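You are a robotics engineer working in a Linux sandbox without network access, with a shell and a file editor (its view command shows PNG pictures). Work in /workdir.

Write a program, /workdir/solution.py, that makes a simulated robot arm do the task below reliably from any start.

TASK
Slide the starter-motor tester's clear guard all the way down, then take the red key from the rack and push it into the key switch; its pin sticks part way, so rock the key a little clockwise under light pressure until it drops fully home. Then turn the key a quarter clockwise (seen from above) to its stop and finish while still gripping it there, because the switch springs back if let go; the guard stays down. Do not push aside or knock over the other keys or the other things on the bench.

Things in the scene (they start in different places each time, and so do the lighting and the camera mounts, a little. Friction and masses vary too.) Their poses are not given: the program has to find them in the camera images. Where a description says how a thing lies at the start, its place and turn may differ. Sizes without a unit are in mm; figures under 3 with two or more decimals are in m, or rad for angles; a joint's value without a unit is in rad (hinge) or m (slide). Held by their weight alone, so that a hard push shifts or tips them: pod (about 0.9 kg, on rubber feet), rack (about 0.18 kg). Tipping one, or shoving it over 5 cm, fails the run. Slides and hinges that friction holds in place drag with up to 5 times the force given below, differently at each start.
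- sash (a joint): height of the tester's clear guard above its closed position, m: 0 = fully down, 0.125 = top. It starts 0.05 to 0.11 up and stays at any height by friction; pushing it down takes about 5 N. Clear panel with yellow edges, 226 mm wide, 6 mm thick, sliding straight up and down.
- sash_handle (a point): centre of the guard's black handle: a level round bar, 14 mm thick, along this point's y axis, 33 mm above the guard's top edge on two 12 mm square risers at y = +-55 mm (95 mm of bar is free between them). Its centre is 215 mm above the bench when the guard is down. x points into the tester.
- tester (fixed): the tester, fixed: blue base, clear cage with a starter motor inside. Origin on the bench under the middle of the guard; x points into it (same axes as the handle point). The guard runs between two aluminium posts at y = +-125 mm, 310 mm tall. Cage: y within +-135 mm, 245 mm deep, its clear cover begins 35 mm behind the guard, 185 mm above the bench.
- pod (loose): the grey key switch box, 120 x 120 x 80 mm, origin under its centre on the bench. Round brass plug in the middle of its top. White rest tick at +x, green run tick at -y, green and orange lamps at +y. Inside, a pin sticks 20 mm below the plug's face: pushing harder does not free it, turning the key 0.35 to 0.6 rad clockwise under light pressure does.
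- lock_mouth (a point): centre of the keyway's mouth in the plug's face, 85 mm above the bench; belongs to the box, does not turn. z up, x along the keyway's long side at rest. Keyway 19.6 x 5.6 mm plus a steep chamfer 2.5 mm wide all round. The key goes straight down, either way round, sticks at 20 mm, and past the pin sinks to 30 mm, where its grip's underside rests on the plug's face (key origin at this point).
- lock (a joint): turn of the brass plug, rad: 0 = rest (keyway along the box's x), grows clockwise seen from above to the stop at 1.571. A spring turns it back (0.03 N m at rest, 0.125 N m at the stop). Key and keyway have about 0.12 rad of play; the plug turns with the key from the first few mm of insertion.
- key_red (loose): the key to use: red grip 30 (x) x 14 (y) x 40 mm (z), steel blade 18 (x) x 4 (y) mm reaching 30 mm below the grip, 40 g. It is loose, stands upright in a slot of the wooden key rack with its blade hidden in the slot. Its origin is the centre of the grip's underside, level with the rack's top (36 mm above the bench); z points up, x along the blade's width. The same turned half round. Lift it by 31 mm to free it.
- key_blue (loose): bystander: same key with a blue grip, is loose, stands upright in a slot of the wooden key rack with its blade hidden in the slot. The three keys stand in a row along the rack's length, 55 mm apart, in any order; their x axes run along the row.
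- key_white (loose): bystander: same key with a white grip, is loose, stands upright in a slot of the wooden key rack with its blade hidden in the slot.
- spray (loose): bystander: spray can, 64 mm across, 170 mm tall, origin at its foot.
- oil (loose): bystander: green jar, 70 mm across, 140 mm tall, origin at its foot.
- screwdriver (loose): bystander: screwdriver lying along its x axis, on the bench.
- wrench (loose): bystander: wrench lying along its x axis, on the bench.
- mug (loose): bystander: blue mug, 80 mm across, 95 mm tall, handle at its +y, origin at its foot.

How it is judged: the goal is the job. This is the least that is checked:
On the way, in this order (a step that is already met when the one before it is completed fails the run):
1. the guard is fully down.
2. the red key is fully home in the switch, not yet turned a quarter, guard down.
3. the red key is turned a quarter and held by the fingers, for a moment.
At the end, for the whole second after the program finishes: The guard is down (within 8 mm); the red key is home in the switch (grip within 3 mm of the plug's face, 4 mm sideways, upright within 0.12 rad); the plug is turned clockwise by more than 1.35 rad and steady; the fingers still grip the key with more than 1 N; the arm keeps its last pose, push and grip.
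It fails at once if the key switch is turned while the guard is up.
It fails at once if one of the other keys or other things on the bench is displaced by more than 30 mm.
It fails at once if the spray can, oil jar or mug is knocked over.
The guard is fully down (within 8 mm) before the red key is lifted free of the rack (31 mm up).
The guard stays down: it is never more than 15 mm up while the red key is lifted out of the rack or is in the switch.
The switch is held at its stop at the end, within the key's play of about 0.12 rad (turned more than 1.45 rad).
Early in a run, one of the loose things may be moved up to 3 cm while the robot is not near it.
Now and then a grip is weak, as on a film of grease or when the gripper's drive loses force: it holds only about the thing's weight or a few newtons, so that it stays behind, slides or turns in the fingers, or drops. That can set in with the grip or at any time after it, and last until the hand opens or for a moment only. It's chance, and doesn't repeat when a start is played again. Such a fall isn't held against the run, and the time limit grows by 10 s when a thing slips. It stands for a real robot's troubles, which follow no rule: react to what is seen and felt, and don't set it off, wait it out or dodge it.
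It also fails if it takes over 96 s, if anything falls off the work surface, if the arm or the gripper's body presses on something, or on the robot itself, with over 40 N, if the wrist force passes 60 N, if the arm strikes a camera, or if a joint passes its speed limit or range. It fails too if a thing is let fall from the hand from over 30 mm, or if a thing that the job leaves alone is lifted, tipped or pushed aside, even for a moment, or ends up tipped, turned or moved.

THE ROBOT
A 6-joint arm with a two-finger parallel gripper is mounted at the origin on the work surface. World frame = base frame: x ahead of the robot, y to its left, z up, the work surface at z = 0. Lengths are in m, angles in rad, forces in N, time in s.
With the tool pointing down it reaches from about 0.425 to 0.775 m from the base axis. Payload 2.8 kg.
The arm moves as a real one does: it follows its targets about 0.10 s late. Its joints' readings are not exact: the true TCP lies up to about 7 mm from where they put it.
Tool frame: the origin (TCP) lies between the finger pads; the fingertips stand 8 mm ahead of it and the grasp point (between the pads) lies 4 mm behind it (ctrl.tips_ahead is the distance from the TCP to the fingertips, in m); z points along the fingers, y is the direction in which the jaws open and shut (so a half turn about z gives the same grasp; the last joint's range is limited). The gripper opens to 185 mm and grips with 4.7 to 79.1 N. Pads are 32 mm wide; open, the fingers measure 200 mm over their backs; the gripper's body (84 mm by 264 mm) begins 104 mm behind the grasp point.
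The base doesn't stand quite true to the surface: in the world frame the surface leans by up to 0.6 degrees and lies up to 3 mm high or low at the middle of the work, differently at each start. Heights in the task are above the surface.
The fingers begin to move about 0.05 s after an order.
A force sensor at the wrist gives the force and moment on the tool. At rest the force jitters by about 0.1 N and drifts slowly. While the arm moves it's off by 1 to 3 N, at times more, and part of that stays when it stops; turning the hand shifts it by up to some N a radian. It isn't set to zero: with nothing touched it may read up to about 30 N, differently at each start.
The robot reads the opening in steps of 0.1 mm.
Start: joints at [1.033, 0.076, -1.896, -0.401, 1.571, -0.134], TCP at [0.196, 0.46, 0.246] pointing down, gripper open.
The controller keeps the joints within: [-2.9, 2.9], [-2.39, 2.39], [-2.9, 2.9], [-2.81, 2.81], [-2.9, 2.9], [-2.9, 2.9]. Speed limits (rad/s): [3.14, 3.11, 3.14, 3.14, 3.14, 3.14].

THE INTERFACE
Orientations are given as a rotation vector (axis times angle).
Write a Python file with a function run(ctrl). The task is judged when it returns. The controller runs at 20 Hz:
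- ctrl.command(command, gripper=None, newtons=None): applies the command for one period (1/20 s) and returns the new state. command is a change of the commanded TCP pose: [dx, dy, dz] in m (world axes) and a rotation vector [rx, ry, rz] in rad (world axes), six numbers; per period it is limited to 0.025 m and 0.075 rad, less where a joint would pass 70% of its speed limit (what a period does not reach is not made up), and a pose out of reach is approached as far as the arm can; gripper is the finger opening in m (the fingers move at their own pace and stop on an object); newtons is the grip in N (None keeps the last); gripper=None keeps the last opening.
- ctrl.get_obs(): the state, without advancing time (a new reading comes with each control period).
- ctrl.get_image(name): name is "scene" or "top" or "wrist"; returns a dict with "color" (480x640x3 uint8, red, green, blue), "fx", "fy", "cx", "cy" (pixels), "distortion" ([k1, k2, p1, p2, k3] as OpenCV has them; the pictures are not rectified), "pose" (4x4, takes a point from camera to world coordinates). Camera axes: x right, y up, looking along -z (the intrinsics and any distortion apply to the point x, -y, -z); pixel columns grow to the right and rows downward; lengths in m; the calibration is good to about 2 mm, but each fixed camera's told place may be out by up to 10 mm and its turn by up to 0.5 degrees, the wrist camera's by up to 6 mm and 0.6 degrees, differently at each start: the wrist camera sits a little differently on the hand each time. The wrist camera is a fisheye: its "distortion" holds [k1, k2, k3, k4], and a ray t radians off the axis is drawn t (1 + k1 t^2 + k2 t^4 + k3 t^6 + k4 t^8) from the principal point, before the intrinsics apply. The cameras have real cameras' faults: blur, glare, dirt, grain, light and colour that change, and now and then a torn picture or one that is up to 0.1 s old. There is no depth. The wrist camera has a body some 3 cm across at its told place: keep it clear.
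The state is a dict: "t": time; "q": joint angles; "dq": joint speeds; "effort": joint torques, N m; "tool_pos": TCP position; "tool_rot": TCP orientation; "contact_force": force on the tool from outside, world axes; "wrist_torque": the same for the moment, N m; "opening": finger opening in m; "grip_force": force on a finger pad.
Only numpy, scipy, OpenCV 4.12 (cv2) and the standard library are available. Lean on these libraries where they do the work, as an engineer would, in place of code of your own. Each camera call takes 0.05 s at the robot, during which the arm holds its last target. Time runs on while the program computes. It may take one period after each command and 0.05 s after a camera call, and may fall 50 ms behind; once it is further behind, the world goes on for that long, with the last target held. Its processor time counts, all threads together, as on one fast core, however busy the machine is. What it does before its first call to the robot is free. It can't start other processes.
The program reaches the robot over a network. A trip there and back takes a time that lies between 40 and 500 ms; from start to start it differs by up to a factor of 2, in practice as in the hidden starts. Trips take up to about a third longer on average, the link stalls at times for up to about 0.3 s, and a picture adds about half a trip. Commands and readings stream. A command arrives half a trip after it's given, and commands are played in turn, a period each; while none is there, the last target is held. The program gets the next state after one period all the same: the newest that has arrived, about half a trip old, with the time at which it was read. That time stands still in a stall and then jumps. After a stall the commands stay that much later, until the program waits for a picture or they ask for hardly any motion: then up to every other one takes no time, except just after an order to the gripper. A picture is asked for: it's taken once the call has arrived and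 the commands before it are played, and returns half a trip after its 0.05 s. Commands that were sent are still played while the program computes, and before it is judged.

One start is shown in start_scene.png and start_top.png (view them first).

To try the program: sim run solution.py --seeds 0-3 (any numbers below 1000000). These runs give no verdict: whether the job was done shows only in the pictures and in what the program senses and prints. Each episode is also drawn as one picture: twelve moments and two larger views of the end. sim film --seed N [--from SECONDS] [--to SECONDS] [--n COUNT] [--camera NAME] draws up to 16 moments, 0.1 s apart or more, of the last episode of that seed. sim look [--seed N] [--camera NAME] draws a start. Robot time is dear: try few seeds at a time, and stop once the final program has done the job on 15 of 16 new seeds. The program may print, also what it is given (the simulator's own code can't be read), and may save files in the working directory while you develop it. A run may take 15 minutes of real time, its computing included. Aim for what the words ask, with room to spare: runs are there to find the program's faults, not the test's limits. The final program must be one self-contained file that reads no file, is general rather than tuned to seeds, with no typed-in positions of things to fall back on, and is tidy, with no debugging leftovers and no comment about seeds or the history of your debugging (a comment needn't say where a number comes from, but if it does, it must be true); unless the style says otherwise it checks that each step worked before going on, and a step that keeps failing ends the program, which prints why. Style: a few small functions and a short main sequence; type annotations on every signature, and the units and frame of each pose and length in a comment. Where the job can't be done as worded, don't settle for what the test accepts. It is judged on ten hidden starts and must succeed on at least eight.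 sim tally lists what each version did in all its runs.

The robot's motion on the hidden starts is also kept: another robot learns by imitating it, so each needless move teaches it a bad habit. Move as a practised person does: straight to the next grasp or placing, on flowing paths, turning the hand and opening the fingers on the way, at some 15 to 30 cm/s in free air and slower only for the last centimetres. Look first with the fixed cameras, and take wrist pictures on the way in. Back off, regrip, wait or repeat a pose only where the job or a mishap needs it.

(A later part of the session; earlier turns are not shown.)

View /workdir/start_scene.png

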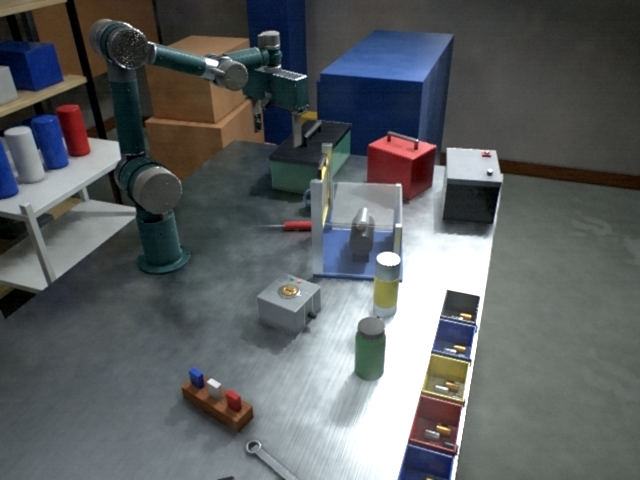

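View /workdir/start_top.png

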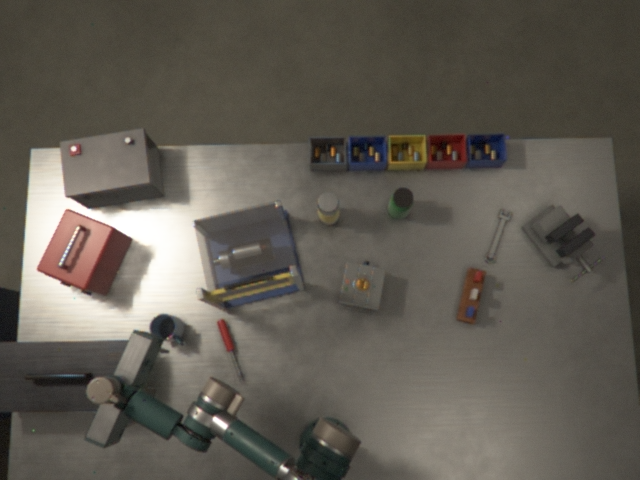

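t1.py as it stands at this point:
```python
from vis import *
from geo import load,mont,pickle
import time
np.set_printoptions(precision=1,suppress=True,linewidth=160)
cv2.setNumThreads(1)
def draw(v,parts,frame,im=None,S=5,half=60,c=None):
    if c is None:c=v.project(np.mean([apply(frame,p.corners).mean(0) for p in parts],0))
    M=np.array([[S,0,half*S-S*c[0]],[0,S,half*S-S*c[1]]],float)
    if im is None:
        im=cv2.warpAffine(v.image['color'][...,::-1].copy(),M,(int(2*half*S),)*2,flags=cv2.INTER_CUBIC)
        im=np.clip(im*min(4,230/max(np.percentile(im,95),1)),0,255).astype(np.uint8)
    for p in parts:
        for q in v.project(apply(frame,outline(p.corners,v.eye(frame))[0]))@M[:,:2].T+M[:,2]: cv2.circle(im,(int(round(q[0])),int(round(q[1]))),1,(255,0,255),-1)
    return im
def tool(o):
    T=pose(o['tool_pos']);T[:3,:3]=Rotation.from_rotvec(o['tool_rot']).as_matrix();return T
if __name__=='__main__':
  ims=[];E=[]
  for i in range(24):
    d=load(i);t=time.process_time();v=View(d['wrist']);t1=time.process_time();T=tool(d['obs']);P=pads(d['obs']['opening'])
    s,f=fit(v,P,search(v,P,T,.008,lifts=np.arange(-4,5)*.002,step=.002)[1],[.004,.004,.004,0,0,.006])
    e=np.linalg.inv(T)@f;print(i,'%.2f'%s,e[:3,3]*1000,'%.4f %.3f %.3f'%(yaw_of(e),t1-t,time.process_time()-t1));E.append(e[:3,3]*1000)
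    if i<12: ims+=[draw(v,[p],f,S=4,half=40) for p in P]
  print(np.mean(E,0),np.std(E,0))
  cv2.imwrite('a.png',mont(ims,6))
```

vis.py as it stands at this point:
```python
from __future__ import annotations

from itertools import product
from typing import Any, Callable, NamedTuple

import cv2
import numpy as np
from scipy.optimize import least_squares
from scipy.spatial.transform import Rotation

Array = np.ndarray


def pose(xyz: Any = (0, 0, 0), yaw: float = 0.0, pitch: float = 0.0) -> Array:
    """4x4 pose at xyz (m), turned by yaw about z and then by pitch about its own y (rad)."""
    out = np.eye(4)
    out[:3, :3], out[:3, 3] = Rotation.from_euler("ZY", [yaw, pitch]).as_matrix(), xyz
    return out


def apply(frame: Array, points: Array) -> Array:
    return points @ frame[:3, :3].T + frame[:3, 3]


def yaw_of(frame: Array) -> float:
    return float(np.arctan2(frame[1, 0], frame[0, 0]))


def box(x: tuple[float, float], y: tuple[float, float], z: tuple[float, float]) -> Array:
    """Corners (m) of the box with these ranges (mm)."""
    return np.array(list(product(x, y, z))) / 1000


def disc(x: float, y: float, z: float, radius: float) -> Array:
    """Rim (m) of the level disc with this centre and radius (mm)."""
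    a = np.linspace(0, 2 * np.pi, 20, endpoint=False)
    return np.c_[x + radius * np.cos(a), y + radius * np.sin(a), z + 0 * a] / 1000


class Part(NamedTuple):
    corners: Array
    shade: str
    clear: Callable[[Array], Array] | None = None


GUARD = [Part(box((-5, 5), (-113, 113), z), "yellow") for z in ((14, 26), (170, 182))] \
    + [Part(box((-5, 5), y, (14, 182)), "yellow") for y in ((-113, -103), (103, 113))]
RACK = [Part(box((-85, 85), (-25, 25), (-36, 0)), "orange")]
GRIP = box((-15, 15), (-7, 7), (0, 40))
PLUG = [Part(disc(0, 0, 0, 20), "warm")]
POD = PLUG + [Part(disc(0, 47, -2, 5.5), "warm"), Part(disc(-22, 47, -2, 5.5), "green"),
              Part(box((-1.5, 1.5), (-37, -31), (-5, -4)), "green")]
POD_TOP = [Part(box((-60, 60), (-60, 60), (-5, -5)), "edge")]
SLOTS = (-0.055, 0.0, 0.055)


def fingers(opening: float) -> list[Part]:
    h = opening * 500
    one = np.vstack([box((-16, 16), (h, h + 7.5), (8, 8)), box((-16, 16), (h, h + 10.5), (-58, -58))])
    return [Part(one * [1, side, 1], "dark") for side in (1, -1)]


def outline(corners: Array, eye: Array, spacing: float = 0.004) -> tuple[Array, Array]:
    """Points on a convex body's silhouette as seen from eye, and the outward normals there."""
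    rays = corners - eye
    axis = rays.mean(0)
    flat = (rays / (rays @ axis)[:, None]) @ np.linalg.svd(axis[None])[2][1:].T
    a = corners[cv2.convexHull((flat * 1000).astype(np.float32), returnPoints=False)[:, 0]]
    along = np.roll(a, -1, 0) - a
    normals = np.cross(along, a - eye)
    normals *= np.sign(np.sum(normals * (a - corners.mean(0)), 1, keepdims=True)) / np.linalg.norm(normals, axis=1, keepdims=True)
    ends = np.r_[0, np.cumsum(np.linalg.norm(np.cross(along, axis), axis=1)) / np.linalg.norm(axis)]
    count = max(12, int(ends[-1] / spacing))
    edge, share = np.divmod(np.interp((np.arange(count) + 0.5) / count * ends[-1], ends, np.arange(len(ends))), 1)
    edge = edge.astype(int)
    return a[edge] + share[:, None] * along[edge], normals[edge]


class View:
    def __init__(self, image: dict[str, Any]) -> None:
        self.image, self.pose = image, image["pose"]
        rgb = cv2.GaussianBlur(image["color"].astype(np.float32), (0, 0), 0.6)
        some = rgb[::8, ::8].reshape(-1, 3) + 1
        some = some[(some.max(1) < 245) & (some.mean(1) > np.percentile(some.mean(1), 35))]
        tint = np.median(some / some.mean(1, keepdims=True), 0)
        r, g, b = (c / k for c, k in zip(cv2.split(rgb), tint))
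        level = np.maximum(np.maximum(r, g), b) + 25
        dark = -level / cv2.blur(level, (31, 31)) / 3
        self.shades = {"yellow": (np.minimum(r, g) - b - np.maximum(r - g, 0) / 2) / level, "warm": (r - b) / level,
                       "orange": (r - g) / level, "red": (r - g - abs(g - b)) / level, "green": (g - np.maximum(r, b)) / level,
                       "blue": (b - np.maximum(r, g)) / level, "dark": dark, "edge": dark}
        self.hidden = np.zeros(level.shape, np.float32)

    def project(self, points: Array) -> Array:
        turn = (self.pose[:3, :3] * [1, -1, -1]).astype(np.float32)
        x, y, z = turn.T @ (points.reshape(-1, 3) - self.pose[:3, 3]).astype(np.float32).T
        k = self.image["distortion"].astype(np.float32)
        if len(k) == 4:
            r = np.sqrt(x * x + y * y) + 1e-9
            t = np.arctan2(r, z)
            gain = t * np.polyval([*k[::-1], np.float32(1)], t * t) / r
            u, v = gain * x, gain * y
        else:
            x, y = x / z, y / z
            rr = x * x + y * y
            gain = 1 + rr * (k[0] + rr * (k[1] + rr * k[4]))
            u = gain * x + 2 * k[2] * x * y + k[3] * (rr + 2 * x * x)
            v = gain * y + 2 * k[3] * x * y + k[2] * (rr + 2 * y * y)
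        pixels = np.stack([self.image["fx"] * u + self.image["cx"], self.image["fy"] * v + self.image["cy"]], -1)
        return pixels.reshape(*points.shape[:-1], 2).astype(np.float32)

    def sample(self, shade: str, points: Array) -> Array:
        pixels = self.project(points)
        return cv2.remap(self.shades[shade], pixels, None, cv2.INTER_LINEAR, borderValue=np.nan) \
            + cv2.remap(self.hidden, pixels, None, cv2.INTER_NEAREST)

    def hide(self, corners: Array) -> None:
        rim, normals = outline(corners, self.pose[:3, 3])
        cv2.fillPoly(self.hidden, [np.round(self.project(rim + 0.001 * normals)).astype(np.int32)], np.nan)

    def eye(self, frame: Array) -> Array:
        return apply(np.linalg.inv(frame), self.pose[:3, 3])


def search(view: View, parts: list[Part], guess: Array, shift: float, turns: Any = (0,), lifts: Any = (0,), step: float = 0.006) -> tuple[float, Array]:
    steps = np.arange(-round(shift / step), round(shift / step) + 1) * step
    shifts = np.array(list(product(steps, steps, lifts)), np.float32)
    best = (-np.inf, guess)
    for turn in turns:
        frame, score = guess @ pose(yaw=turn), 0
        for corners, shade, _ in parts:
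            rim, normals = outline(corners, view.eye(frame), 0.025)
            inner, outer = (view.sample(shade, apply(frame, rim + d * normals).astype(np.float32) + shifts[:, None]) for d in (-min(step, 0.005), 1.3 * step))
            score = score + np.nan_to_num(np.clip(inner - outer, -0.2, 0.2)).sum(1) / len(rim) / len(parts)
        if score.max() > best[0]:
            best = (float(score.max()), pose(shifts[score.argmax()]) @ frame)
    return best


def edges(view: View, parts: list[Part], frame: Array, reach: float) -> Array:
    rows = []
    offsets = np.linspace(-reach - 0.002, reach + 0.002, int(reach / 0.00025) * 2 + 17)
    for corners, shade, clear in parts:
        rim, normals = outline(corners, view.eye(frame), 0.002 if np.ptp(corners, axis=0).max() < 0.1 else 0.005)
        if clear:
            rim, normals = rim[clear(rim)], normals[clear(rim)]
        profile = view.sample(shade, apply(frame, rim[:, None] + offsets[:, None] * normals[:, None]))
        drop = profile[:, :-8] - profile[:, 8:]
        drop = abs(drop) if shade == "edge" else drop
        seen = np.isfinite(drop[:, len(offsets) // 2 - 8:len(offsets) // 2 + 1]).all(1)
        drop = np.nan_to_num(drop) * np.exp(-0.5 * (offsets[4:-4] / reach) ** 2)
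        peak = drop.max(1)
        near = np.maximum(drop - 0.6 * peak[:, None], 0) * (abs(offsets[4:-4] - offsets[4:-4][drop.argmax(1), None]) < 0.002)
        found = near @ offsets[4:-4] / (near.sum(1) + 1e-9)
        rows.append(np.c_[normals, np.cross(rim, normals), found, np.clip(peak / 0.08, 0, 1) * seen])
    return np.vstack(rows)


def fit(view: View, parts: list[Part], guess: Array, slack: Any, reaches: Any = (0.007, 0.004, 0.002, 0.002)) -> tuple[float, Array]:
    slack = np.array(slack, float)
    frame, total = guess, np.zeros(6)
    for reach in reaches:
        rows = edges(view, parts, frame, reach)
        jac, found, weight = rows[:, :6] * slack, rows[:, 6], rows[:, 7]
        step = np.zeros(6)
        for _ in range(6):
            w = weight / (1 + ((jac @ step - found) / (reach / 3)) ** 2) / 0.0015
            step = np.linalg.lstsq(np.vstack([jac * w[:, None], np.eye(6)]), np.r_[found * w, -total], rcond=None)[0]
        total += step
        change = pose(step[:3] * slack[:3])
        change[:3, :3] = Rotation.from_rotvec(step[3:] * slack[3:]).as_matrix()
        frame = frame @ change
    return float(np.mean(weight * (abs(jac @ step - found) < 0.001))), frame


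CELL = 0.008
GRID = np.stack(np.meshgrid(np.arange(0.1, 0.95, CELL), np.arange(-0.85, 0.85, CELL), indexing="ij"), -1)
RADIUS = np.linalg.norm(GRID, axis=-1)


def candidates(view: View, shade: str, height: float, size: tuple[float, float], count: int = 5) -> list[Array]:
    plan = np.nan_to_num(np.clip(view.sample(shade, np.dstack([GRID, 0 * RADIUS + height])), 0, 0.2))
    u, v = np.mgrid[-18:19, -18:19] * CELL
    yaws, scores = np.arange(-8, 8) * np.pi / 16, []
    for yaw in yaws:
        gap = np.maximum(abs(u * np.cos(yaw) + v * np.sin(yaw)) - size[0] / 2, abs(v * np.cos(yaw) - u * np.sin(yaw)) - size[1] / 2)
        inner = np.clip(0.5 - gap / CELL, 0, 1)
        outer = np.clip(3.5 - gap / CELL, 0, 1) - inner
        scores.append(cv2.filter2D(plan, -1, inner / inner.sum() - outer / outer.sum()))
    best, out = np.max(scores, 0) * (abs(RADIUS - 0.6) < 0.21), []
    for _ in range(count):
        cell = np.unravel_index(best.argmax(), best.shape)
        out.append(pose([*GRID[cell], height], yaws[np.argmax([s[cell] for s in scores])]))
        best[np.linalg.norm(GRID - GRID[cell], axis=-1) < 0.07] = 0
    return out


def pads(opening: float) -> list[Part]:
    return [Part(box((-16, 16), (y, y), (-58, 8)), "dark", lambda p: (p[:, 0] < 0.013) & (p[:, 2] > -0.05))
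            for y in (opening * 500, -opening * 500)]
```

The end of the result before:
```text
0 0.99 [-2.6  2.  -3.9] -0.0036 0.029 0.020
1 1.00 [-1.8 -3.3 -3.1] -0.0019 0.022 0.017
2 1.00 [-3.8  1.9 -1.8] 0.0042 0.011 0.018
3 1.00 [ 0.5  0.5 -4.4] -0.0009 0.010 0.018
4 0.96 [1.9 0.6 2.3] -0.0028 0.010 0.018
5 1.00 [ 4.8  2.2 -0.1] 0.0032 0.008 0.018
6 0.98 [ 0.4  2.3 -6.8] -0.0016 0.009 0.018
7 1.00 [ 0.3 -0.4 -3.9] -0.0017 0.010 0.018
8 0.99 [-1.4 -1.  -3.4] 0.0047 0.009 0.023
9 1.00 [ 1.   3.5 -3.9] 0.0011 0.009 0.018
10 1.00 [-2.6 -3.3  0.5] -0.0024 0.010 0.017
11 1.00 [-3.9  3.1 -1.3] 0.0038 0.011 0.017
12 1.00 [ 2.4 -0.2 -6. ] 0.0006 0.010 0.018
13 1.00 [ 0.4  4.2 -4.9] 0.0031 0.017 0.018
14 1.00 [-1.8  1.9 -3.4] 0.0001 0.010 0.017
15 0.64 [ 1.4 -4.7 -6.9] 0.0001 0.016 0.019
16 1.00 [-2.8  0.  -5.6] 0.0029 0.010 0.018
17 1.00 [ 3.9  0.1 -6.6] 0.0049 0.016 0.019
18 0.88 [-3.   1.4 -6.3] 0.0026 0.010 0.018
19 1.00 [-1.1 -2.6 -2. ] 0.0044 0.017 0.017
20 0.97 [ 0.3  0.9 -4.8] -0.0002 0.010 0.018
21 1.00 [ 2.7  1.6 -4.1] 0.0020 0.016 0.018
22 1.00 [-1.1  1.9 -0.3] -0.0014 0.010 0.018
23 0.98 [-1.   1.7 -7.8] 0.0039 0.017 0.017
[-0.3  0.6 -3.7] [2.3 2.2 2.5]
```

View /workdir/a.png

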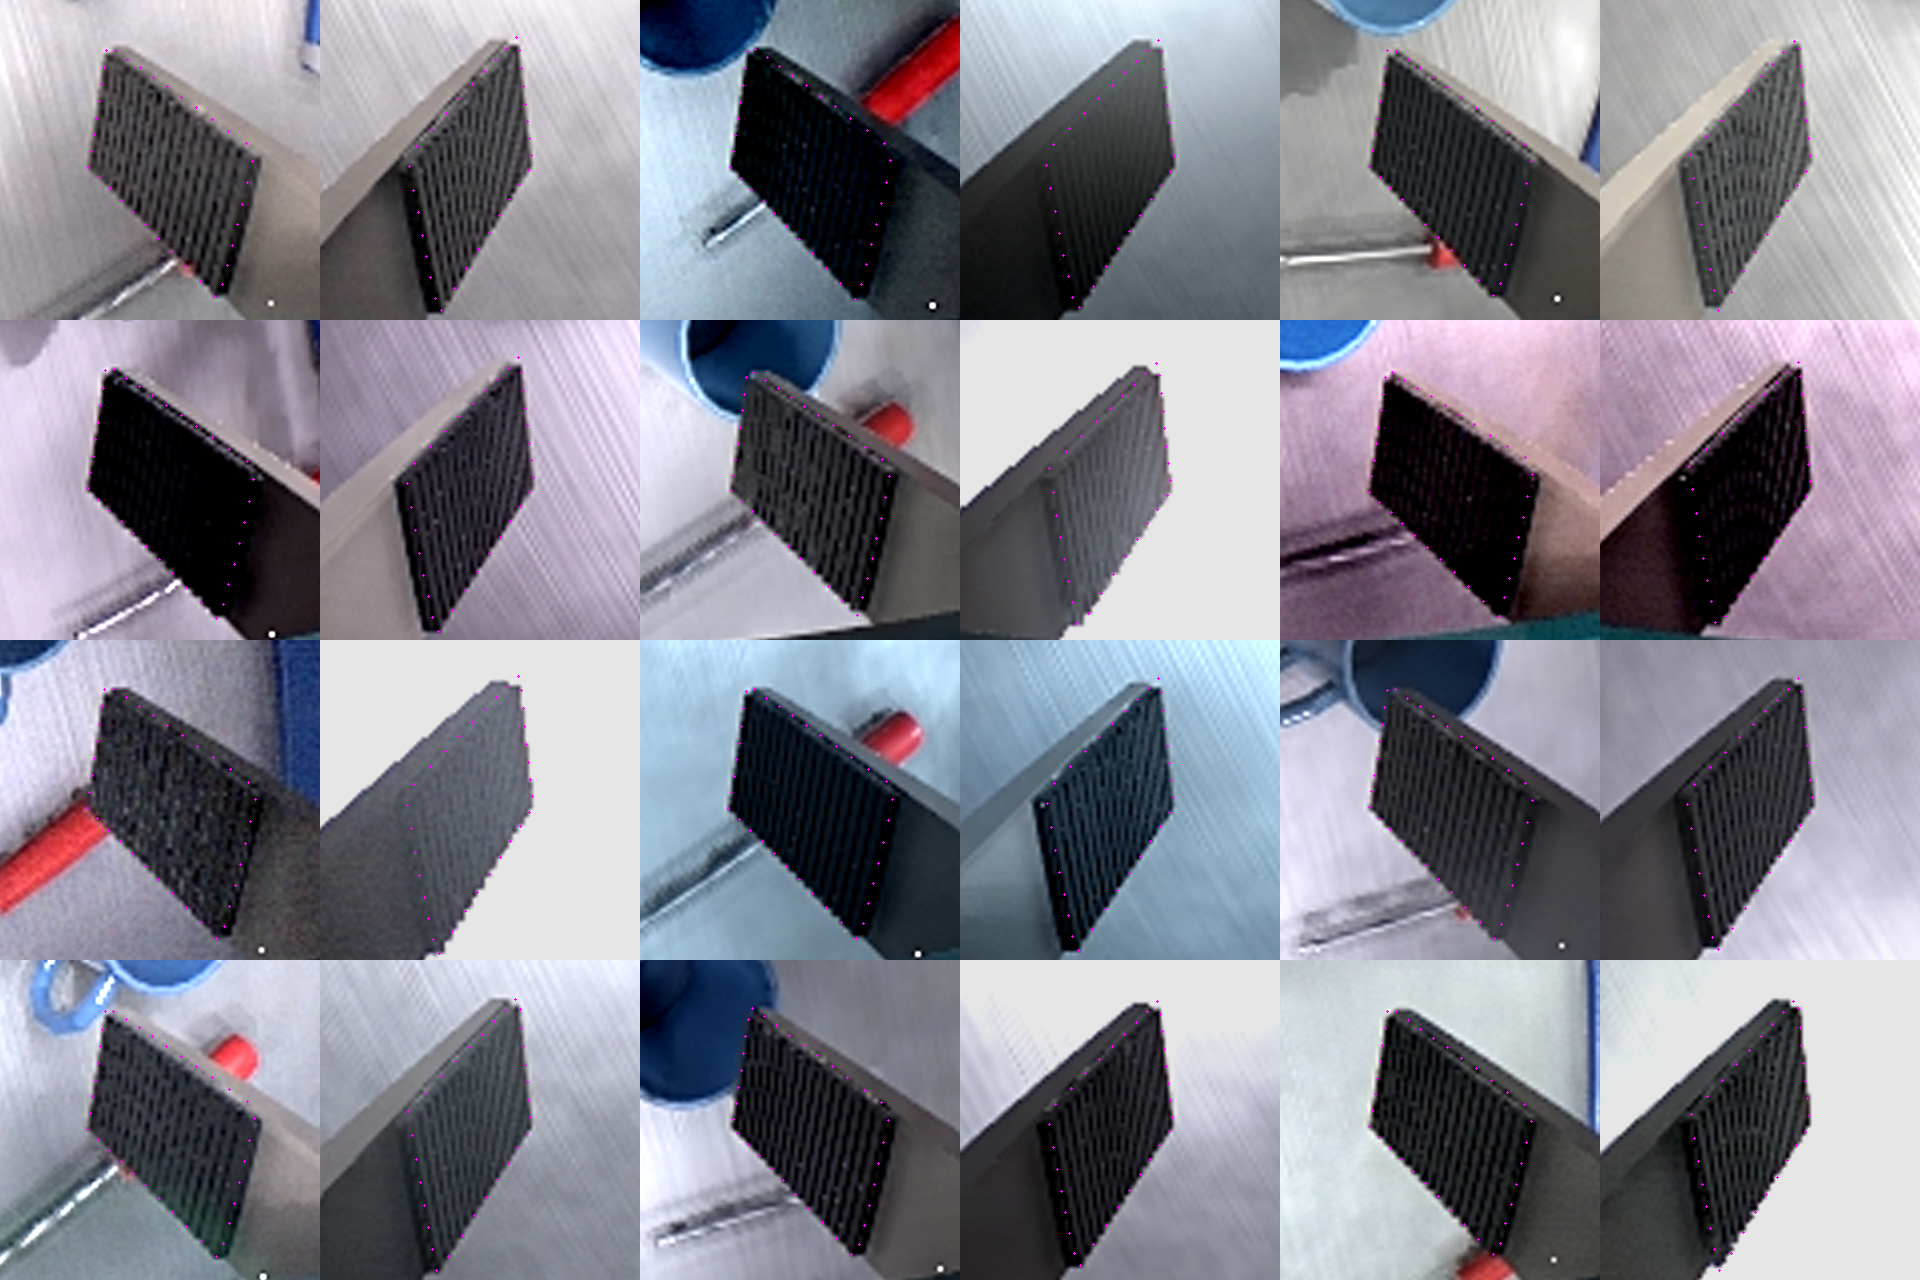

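```bash
cd /workdir; sed -i 's/box((-16, 16), (y, y), (-58, 8))/box((-15.5, 15.5), (y, y), (-58, 4.5))/' vis.py; sed -i 's/if i<12/if i>=12/' t1.py; python3 t1.py | tail -10; cp a.png c.png
cat >> vis.py <<'E'


def spot(views: list[View], parts: list[Part], places: list[Array], turns: Any, lifts: Any = (0,)) -> tuple[float, list[Array]]:
    tries = [[search(v, parts, p, 0.03, turns, lifts, 0.01) for v in views] for p in places]
    tries.sort(key=lambda found: -sum(s for s, _ in found))
    print(np.array([[s*100 for s,_ in f] for f in tries[:2]]).round(0).tolist(), end=' ')
    return sum(s for s, _ in tries[0]), [p for _, p in tries[0]]

def redness(view, rack):
    return [np.nanmean(view.sample("red", apply(rack, np.vstack([box((-8, 8), (-3, 3), (20, 38)) + [s, 0, 0]]))[None])) for s in SLOTS]
E
cat > t2.py <<'E'
from t1 import *
ims=[];np.set_printoptions(precision=3)
gp=pickle.load(open('guard.pkl','rb'))
for i in range(24):
    d=load(i);t=time.process_time();top,sc,wr=[View(d[n]) for n in('top','scene','wrist')]
    G=[pose(p[:3,3]-[0,0,.12],(yaw_of(p)+np.pi)%np.pi-np.pi/2) for p in candidates(top,'yellow',.2,(.226,.03),4)]
    _,g=spot([top,wr],GUARD,G,[-.12,0,.12],[-.02,0,.02]);t1=time.process_time()
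    _,r=spot([top,sc],RACK,candidates(top,'orange',.036,(.17,.05),4),[-.1,0,.1])
    r=[fit(v,RACK,p,[.02,.02,0,0,0,.2],(.012,.006))[1] for v,p in zip((top,sc),r)];t2=time.process_time()
    _,p=spot([top,sc],PLUG,candidates(top,'warm',.085,(.034,.034),6),[0])
    p=[fit(v,PLUG,q,[.02,.02,0,0,0,0],(.012,.006))[1] for v,q in zip((top,sc),p)]
    p=[search(v,POD[1:],q,0,np.arange(60)*np.pi/30)[1] for v,q in zip((top,sc),p)];t3=time.process_time()
    print('\n',i,'g',(g[0][:3,3]-gp[i][:3]),round(yaw_of(g[0])-gp[i][3],2),'r',(r[0]-r[1])[:2,3],np.array(redness(top,r[0])),np.array(redness(sc,r[1])),'p',(p[0]-p[1])[:2,3],'%.2f %.2f'%(yaw_of(p[0]),yaw_of(p[1])),'t %.2f %.2f %.2f'%(t1-t,t2-t1,t3-t2))
    ims+=[draw(top,GUARD,g[0],S=2,half=60),draw(top,RACK,r[0],S=3,half=40),draw(top,POD+POD_TOP,p[0],S=4,half=30),draw(sc,POD+POD_TOP,p[1],S=3,half=40)]
cv2.imwrite('a.png',mont(ims[:48],8));cv2.imwrite('b.png',mont(ims[48:],8))
E
python3 t2.py
```

View /workdir/b.png

View /workdir/c.png

```text
15 0.48 [ 3.2 -2.9 -8.2] -0.0003 0.010 0.019
16 1.00 [-3.3  0.  -2.2] 0.0029 0.010 0.019
17 1.00 [ 3.5  0.1 -3.1] 0.0048 0.009 0.020
18 0.87 [-3.4  1.4 -2.9] 0.0027 0.009 0.019
19 1.00 [-1.6 -2.6  1.6] 0.0043 0.009 0.020
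20 0.97 [-0.2  0.9 -1.5] -0.0002 0.010 0.018
21 1.00 [ 2.2  1.6 -0.7] 0.0018 0.009 0.019
22 1.00 [-1.6  1.9  3.2] -0.0014 0.010 0.017
23 1.00 [-1.6  1.7 -4.5] 0.0035 0.008 0.017
[-0.7  0.7 -0.4] [2.4 2.1 3. ]
[[10.0, 19.0], [12.0, 10.0]] [[17.0, 8.0], [11.0, 5.0]] [[20.0, 20.0], [19.0, 10.0]] 
 0 g [ 0.003 -0.001  0.026] 0.04 r [ 0.022 -0.02 ] [-0.291 -0.05   0.401] [-0.175  0.014  0.227] p [ 0.016 -0.018] 0.17 0.17 t 0.21 0.07 0.33
[[15.0, 18.0], [17.0, 11.0]] [[16.0, 10.0], [12.0, 7.0]] [[20.0, 20.0], [19.0, 14.0]] 
 1 g [-0.013  0.018  0.013] 0.02 r [-0.006  0.007] [-0.055  0.438 -0.313] [-0.     0.263 -0.258] p [-0.013  0.022] -0.12 -0.12 t 0.18 0.06 0.33
[[14.0, 10.0], [12.0, 11.0]] [[16.0, 14.0], [11.0, 10.0]] [[20.0, 20.0], [13.0, 12.0]] 
 2 g [ 0.011  0.037 -0.018] -0.05 r [ 0.022 -0.009] [-0.01   0.402 -0.336] [-0.003  0.403 -0.273] p [ 0.013 -0.002] -0.42 -0.31 t 0.25 0.10 0.33
[[11.0, 13.0], [11.0, 8.0]] [[13.0, 12.0], [8.0, 9.0]] [[20.0, 20.0], [18.0, 15.0]] 
 3 g [-0.012  0.012  0.013] 0.03 r [-0.005 -0.004] [ 0.385 -0.086 -0.335] [ 0.454 -0.019 -0.384] p [-0.002  0.006] -0.30 -0.30 t 0.17 0.07 0.33
[[16.0, 11.0], [9.0, 11.0]] [[15.0, 15.0], [10.0, 10.0]] [[20.0, 20.0], [18.0, 14.0]] 
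 4 g [-0.015  0.017 -0.009] 0.01 r [ 0.003 -0.01 ] [-0.062  0.377 -0.258] [-0.027  0.539 -0.505] p [ 0.007 -0.007] -0.27 -0.27 t 0.17 0.07 0.34
[[12.0, 12.0], [7.0, 10.0]] [[13.0, 13.0], [9.0, 9.0]] [[20.0, 18.0], [15.0, 14.0]] 
 5 g [-0.012  0.019 -0.011] 0.05 r [0.005 0.004] [-0.343 -0.079  0.383] [-0.387 -0.019  0.315] p [-0.    0.01] -0.39 -0.39 t 0.17 0.06 0.30
[[13.0, 12.0], [10.0, 8.0]] [[14.0, 17.0], [10.0, 11.0]] [[20.0, 20.0], [16.0, 14.0]] 
 6 g [-0.012  0.014 -0.021] -0.03 r [ 0.007 -0.012] [ 0.359 -0.056 -0.29 ] [ 0.538 -0.024 -0.44 ] p [ 0.002 -0.011] -0.18 -0.18 t 0.15 0.06 0.30
[[11.0, 14.0], [9.0, 9.0]] [[15.0, 13.0], [11.0, 7.0]] [[20.0, 20.0], [18.0, 16.0]] 
 7 g [-0.005  0.02   0.004] -0.03 r [ 0.014 -0.013] [ 0.44  -0.364 -0.003] [ 0.518 -0.495 -0.017] p [ 0.008 -0.012] 0.29 0.29 t 0.15 0.06 0.30
[[14.0, 20.0], [8.0, 10.0]] [[15.0, 11.0], [9.0, 7.0]] [[20.0, 18.0], [18.0, 5.0]] 
 8 g [ 0.002  0.013 -0.001] -0.02 r [-0.007  0.006] [ 0.419 -0.243 -0.054] [ 0.34  -0.332  0.042] p [-0.015  0.011] -0.12 -0.12 t 0.15 0.06 0.31
[[15.0, 14.0], [9.0, 14.0]] [[15.0, 13.0], [10.0, 9.0]] [[20.0, 20.0], [17.0, 17.0]] 
 9 g [ 0.01   0.021 -0.036] -0.05 r [ 0.025 -0.013] [-0.293  0.417 -0.003] [-0.276  0.312  0.005] p [ 0.018 -0.007] 0.38 0.38 t 0.15 0.06 0.30
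[[17.0, 17.0], [8.0, 16.0]] [[17.0, 15.0], [11.0, 11.0]] [[20.0, 20.0], [18.0, 18.0]] 
 10 g [-0.001  0.019  0.02 ] 0.02 r [-0.011 -0.014] [-0.312 -0.041  0.433] [-0.323 -0.011  0.452] p [-0.007 -0.008] 0.29 0.29 t 0.15 0.06 0.31
[[10.0, 10.0], [6.0, 7.0]] [[12.0, 15.0], [7.0, 11.0]] [[19.0, 20.0], [15.0, 16.0]] 
 11 g [-0.025  0.029  0.012] -0.08 r [-0.001  0.011] [-0.019  0.287 -0.277] [-0.035  0.51  -0.517] p [-0.006  0.017] -0.25 -0.35 t 0.16 0.06 0.30
[[12.0, 11.0], [4.0, 5.0]] [[17.0, 14.0], [12.0, 10.0]] [[20.0, 20.0], [18.0, 8.0]] 
 12 g [-0.005  0.027 -0.018] -0.1 r [-0.003  0.019] [ 0.39   0.024 -0.301] [ 0.368 -0.034 -0.448] p [-0.008  0.022] -0.38 -0.27 t 0.15 0.07 0.33
[[8.0, 12.0], [9.0, 8.0]] [[13.0, 11.0], [10.0, 8.0]] [[20.0, 20.0], [11.0, 19.0]] 
 13 g [-0.006 -0.    -0.005] -0.01 r [0.012 0.003] [-0.3    0.432  0.026] [-0.41   0.415  0.023] p [0.012 0.01 ] -0.48 -0.38 t 0.16 0.07 0.34
[[10.0, 17.0], [10.0, 13.0]] [[11.0, 19.0], [8.0, 13.0]] [[20.0, 20.0], [19.0, 16.0]] 
 14 g [-0.009  0.004  0.034] 0.08 r [ 0.009 -0.01 ] [ 0.388 -0.285 -0.013] [ 0.512 -0.432 -0.012] p [ 0.004 -0.002] 0.12 0.22 t 0.18 0.07 0.35
[[14.0, 14.0], [15.0, 10.0]] [[11.0, 14.0], [8.0, 11.0]] [[20.0, 20.0], [12.0, 18.0]] 
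 15 g [-0.003  0.013  0.007] 0.06 r [-0.011  0.009] [-0.185  0.018  0.193] [-0.549  0.028  0.533] p [-0.008  0.011] -0.18 -0.08 t 0.17 0.07 0.34
[[12.0, 12.0], [8.0, 7.0]] [[17.0, 10.0], [12.0, 5.0]] [[20.0, 20.0], [17.0, 13.0]] 
 16 g [-0.011  0.004  0.008] -0.06 r [-0.01 -0.02] [ 0.418 -0.311  0.031] [ 0.31  -0.345  0.   ] p [-0.013 -0.014] 0.29 0.29 t 0.17 0.07 0.32
[[16.0, 10.0], [10.0, 10.0]] [[13.0, 8.0], [10.0, 6.0]] [[20.0, 16.0], [15.0, 15.0]] 
 17 g [-0.003  0.058 -0.038] -0.02 r [-0.021  0.006] [ 0.451 -0.053 -0.345] [ 0.176 -0.002 -0.07 ] p [-0.013  0.013] 0.08 0.08 t 0.16 0.07 0.36
[[13.0, 20.0], [8.0, 15.0]] [[16.0, 13.0], [11.0, 12.0]] [[20.0, 20.0], [17.0, 17.0]] 
 18 g [ 0.002  0.032 -0.002] 0.01 r [-0.006  0.004] [-0.399 -0.02   0.406] [-0.533 -0.024  0.493] p [-0.01  0.01] -0.01 -0.01 t 0.18 0.06 0.30
[[12.0, 9.0], [12.0, 6.0]] [[13.0, 14.0], [9.0, 8.0]] [[20.0, 20.0], [17.0, 15.0]] 
 19 g [-0.005  0.012 -0.001] -0.01 r [0.019 0.01 ] [-0.145  0.017  0.312] [-0.481 -0.076  0.381] p [0.019 0.01 ] -0.04 0.07 t 0.15 0.06 0.30
[[16.0, 8.0], [8.0, 6.0]] [[14.0, 15.0], [9.0, 13.0]] [[20.0, 20.0], [17.0, 15.0]] 
 20 g [-0.021  0.009  0.023] -0.03 r [-0.011 -0.009] [-0.32   0.412 -0.021] [-0.461  0.537 -0.029] p [-0.012 -0.003] 0.38 0.38 t 0.15 0.06 0.30
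[[16.0, 9.0], [14.0, 9.0]] [[16.0, 9.0], [10.0, 6.0]] [[20.0, 20.0], [18.0, 16.0]] 
 21 g [ 0.002  0.034 -0.01 ] -0.05 r [ 0.017 -0.017] [-0.031 -0.249  0.388] [-0.016 -0.234  0.05 ] p [0.014 0.002] -0.39 -0.29 t 0.15 0.08 0.35
[[10.0, 13.0], [7.0, 8.0]] [[12.0, 14.0], [10.0, 9.0]] [[20.0, 20.0], [18.0, 19.0]] 
 22 g [-0.013  0.026  0.002] -0.07 r [ 0.004 -0.011] [-0.004 -0.314  0.4  ] [ 0.009 -0.433  0.482] p [ 0.004 -0.002] 0.27 0.27 t 0.17 0.07 0.35
[[12.0, 13.0], [13.0, 12.0]] [[7.0, 12.0], [6.0, 8.0]] [[19.0, 20.0], [17.0, 11.0]] 
 23 g [-0.01  -0.019  0.003] 0.03 r [ 0.002 -0.019] [ 0.139 -0.047 -0.082] [ 0.543 -0.    -0.544] p [ 0.001 -0.012] -0.27 -0.17 t 0.17 0.07 0.33
```

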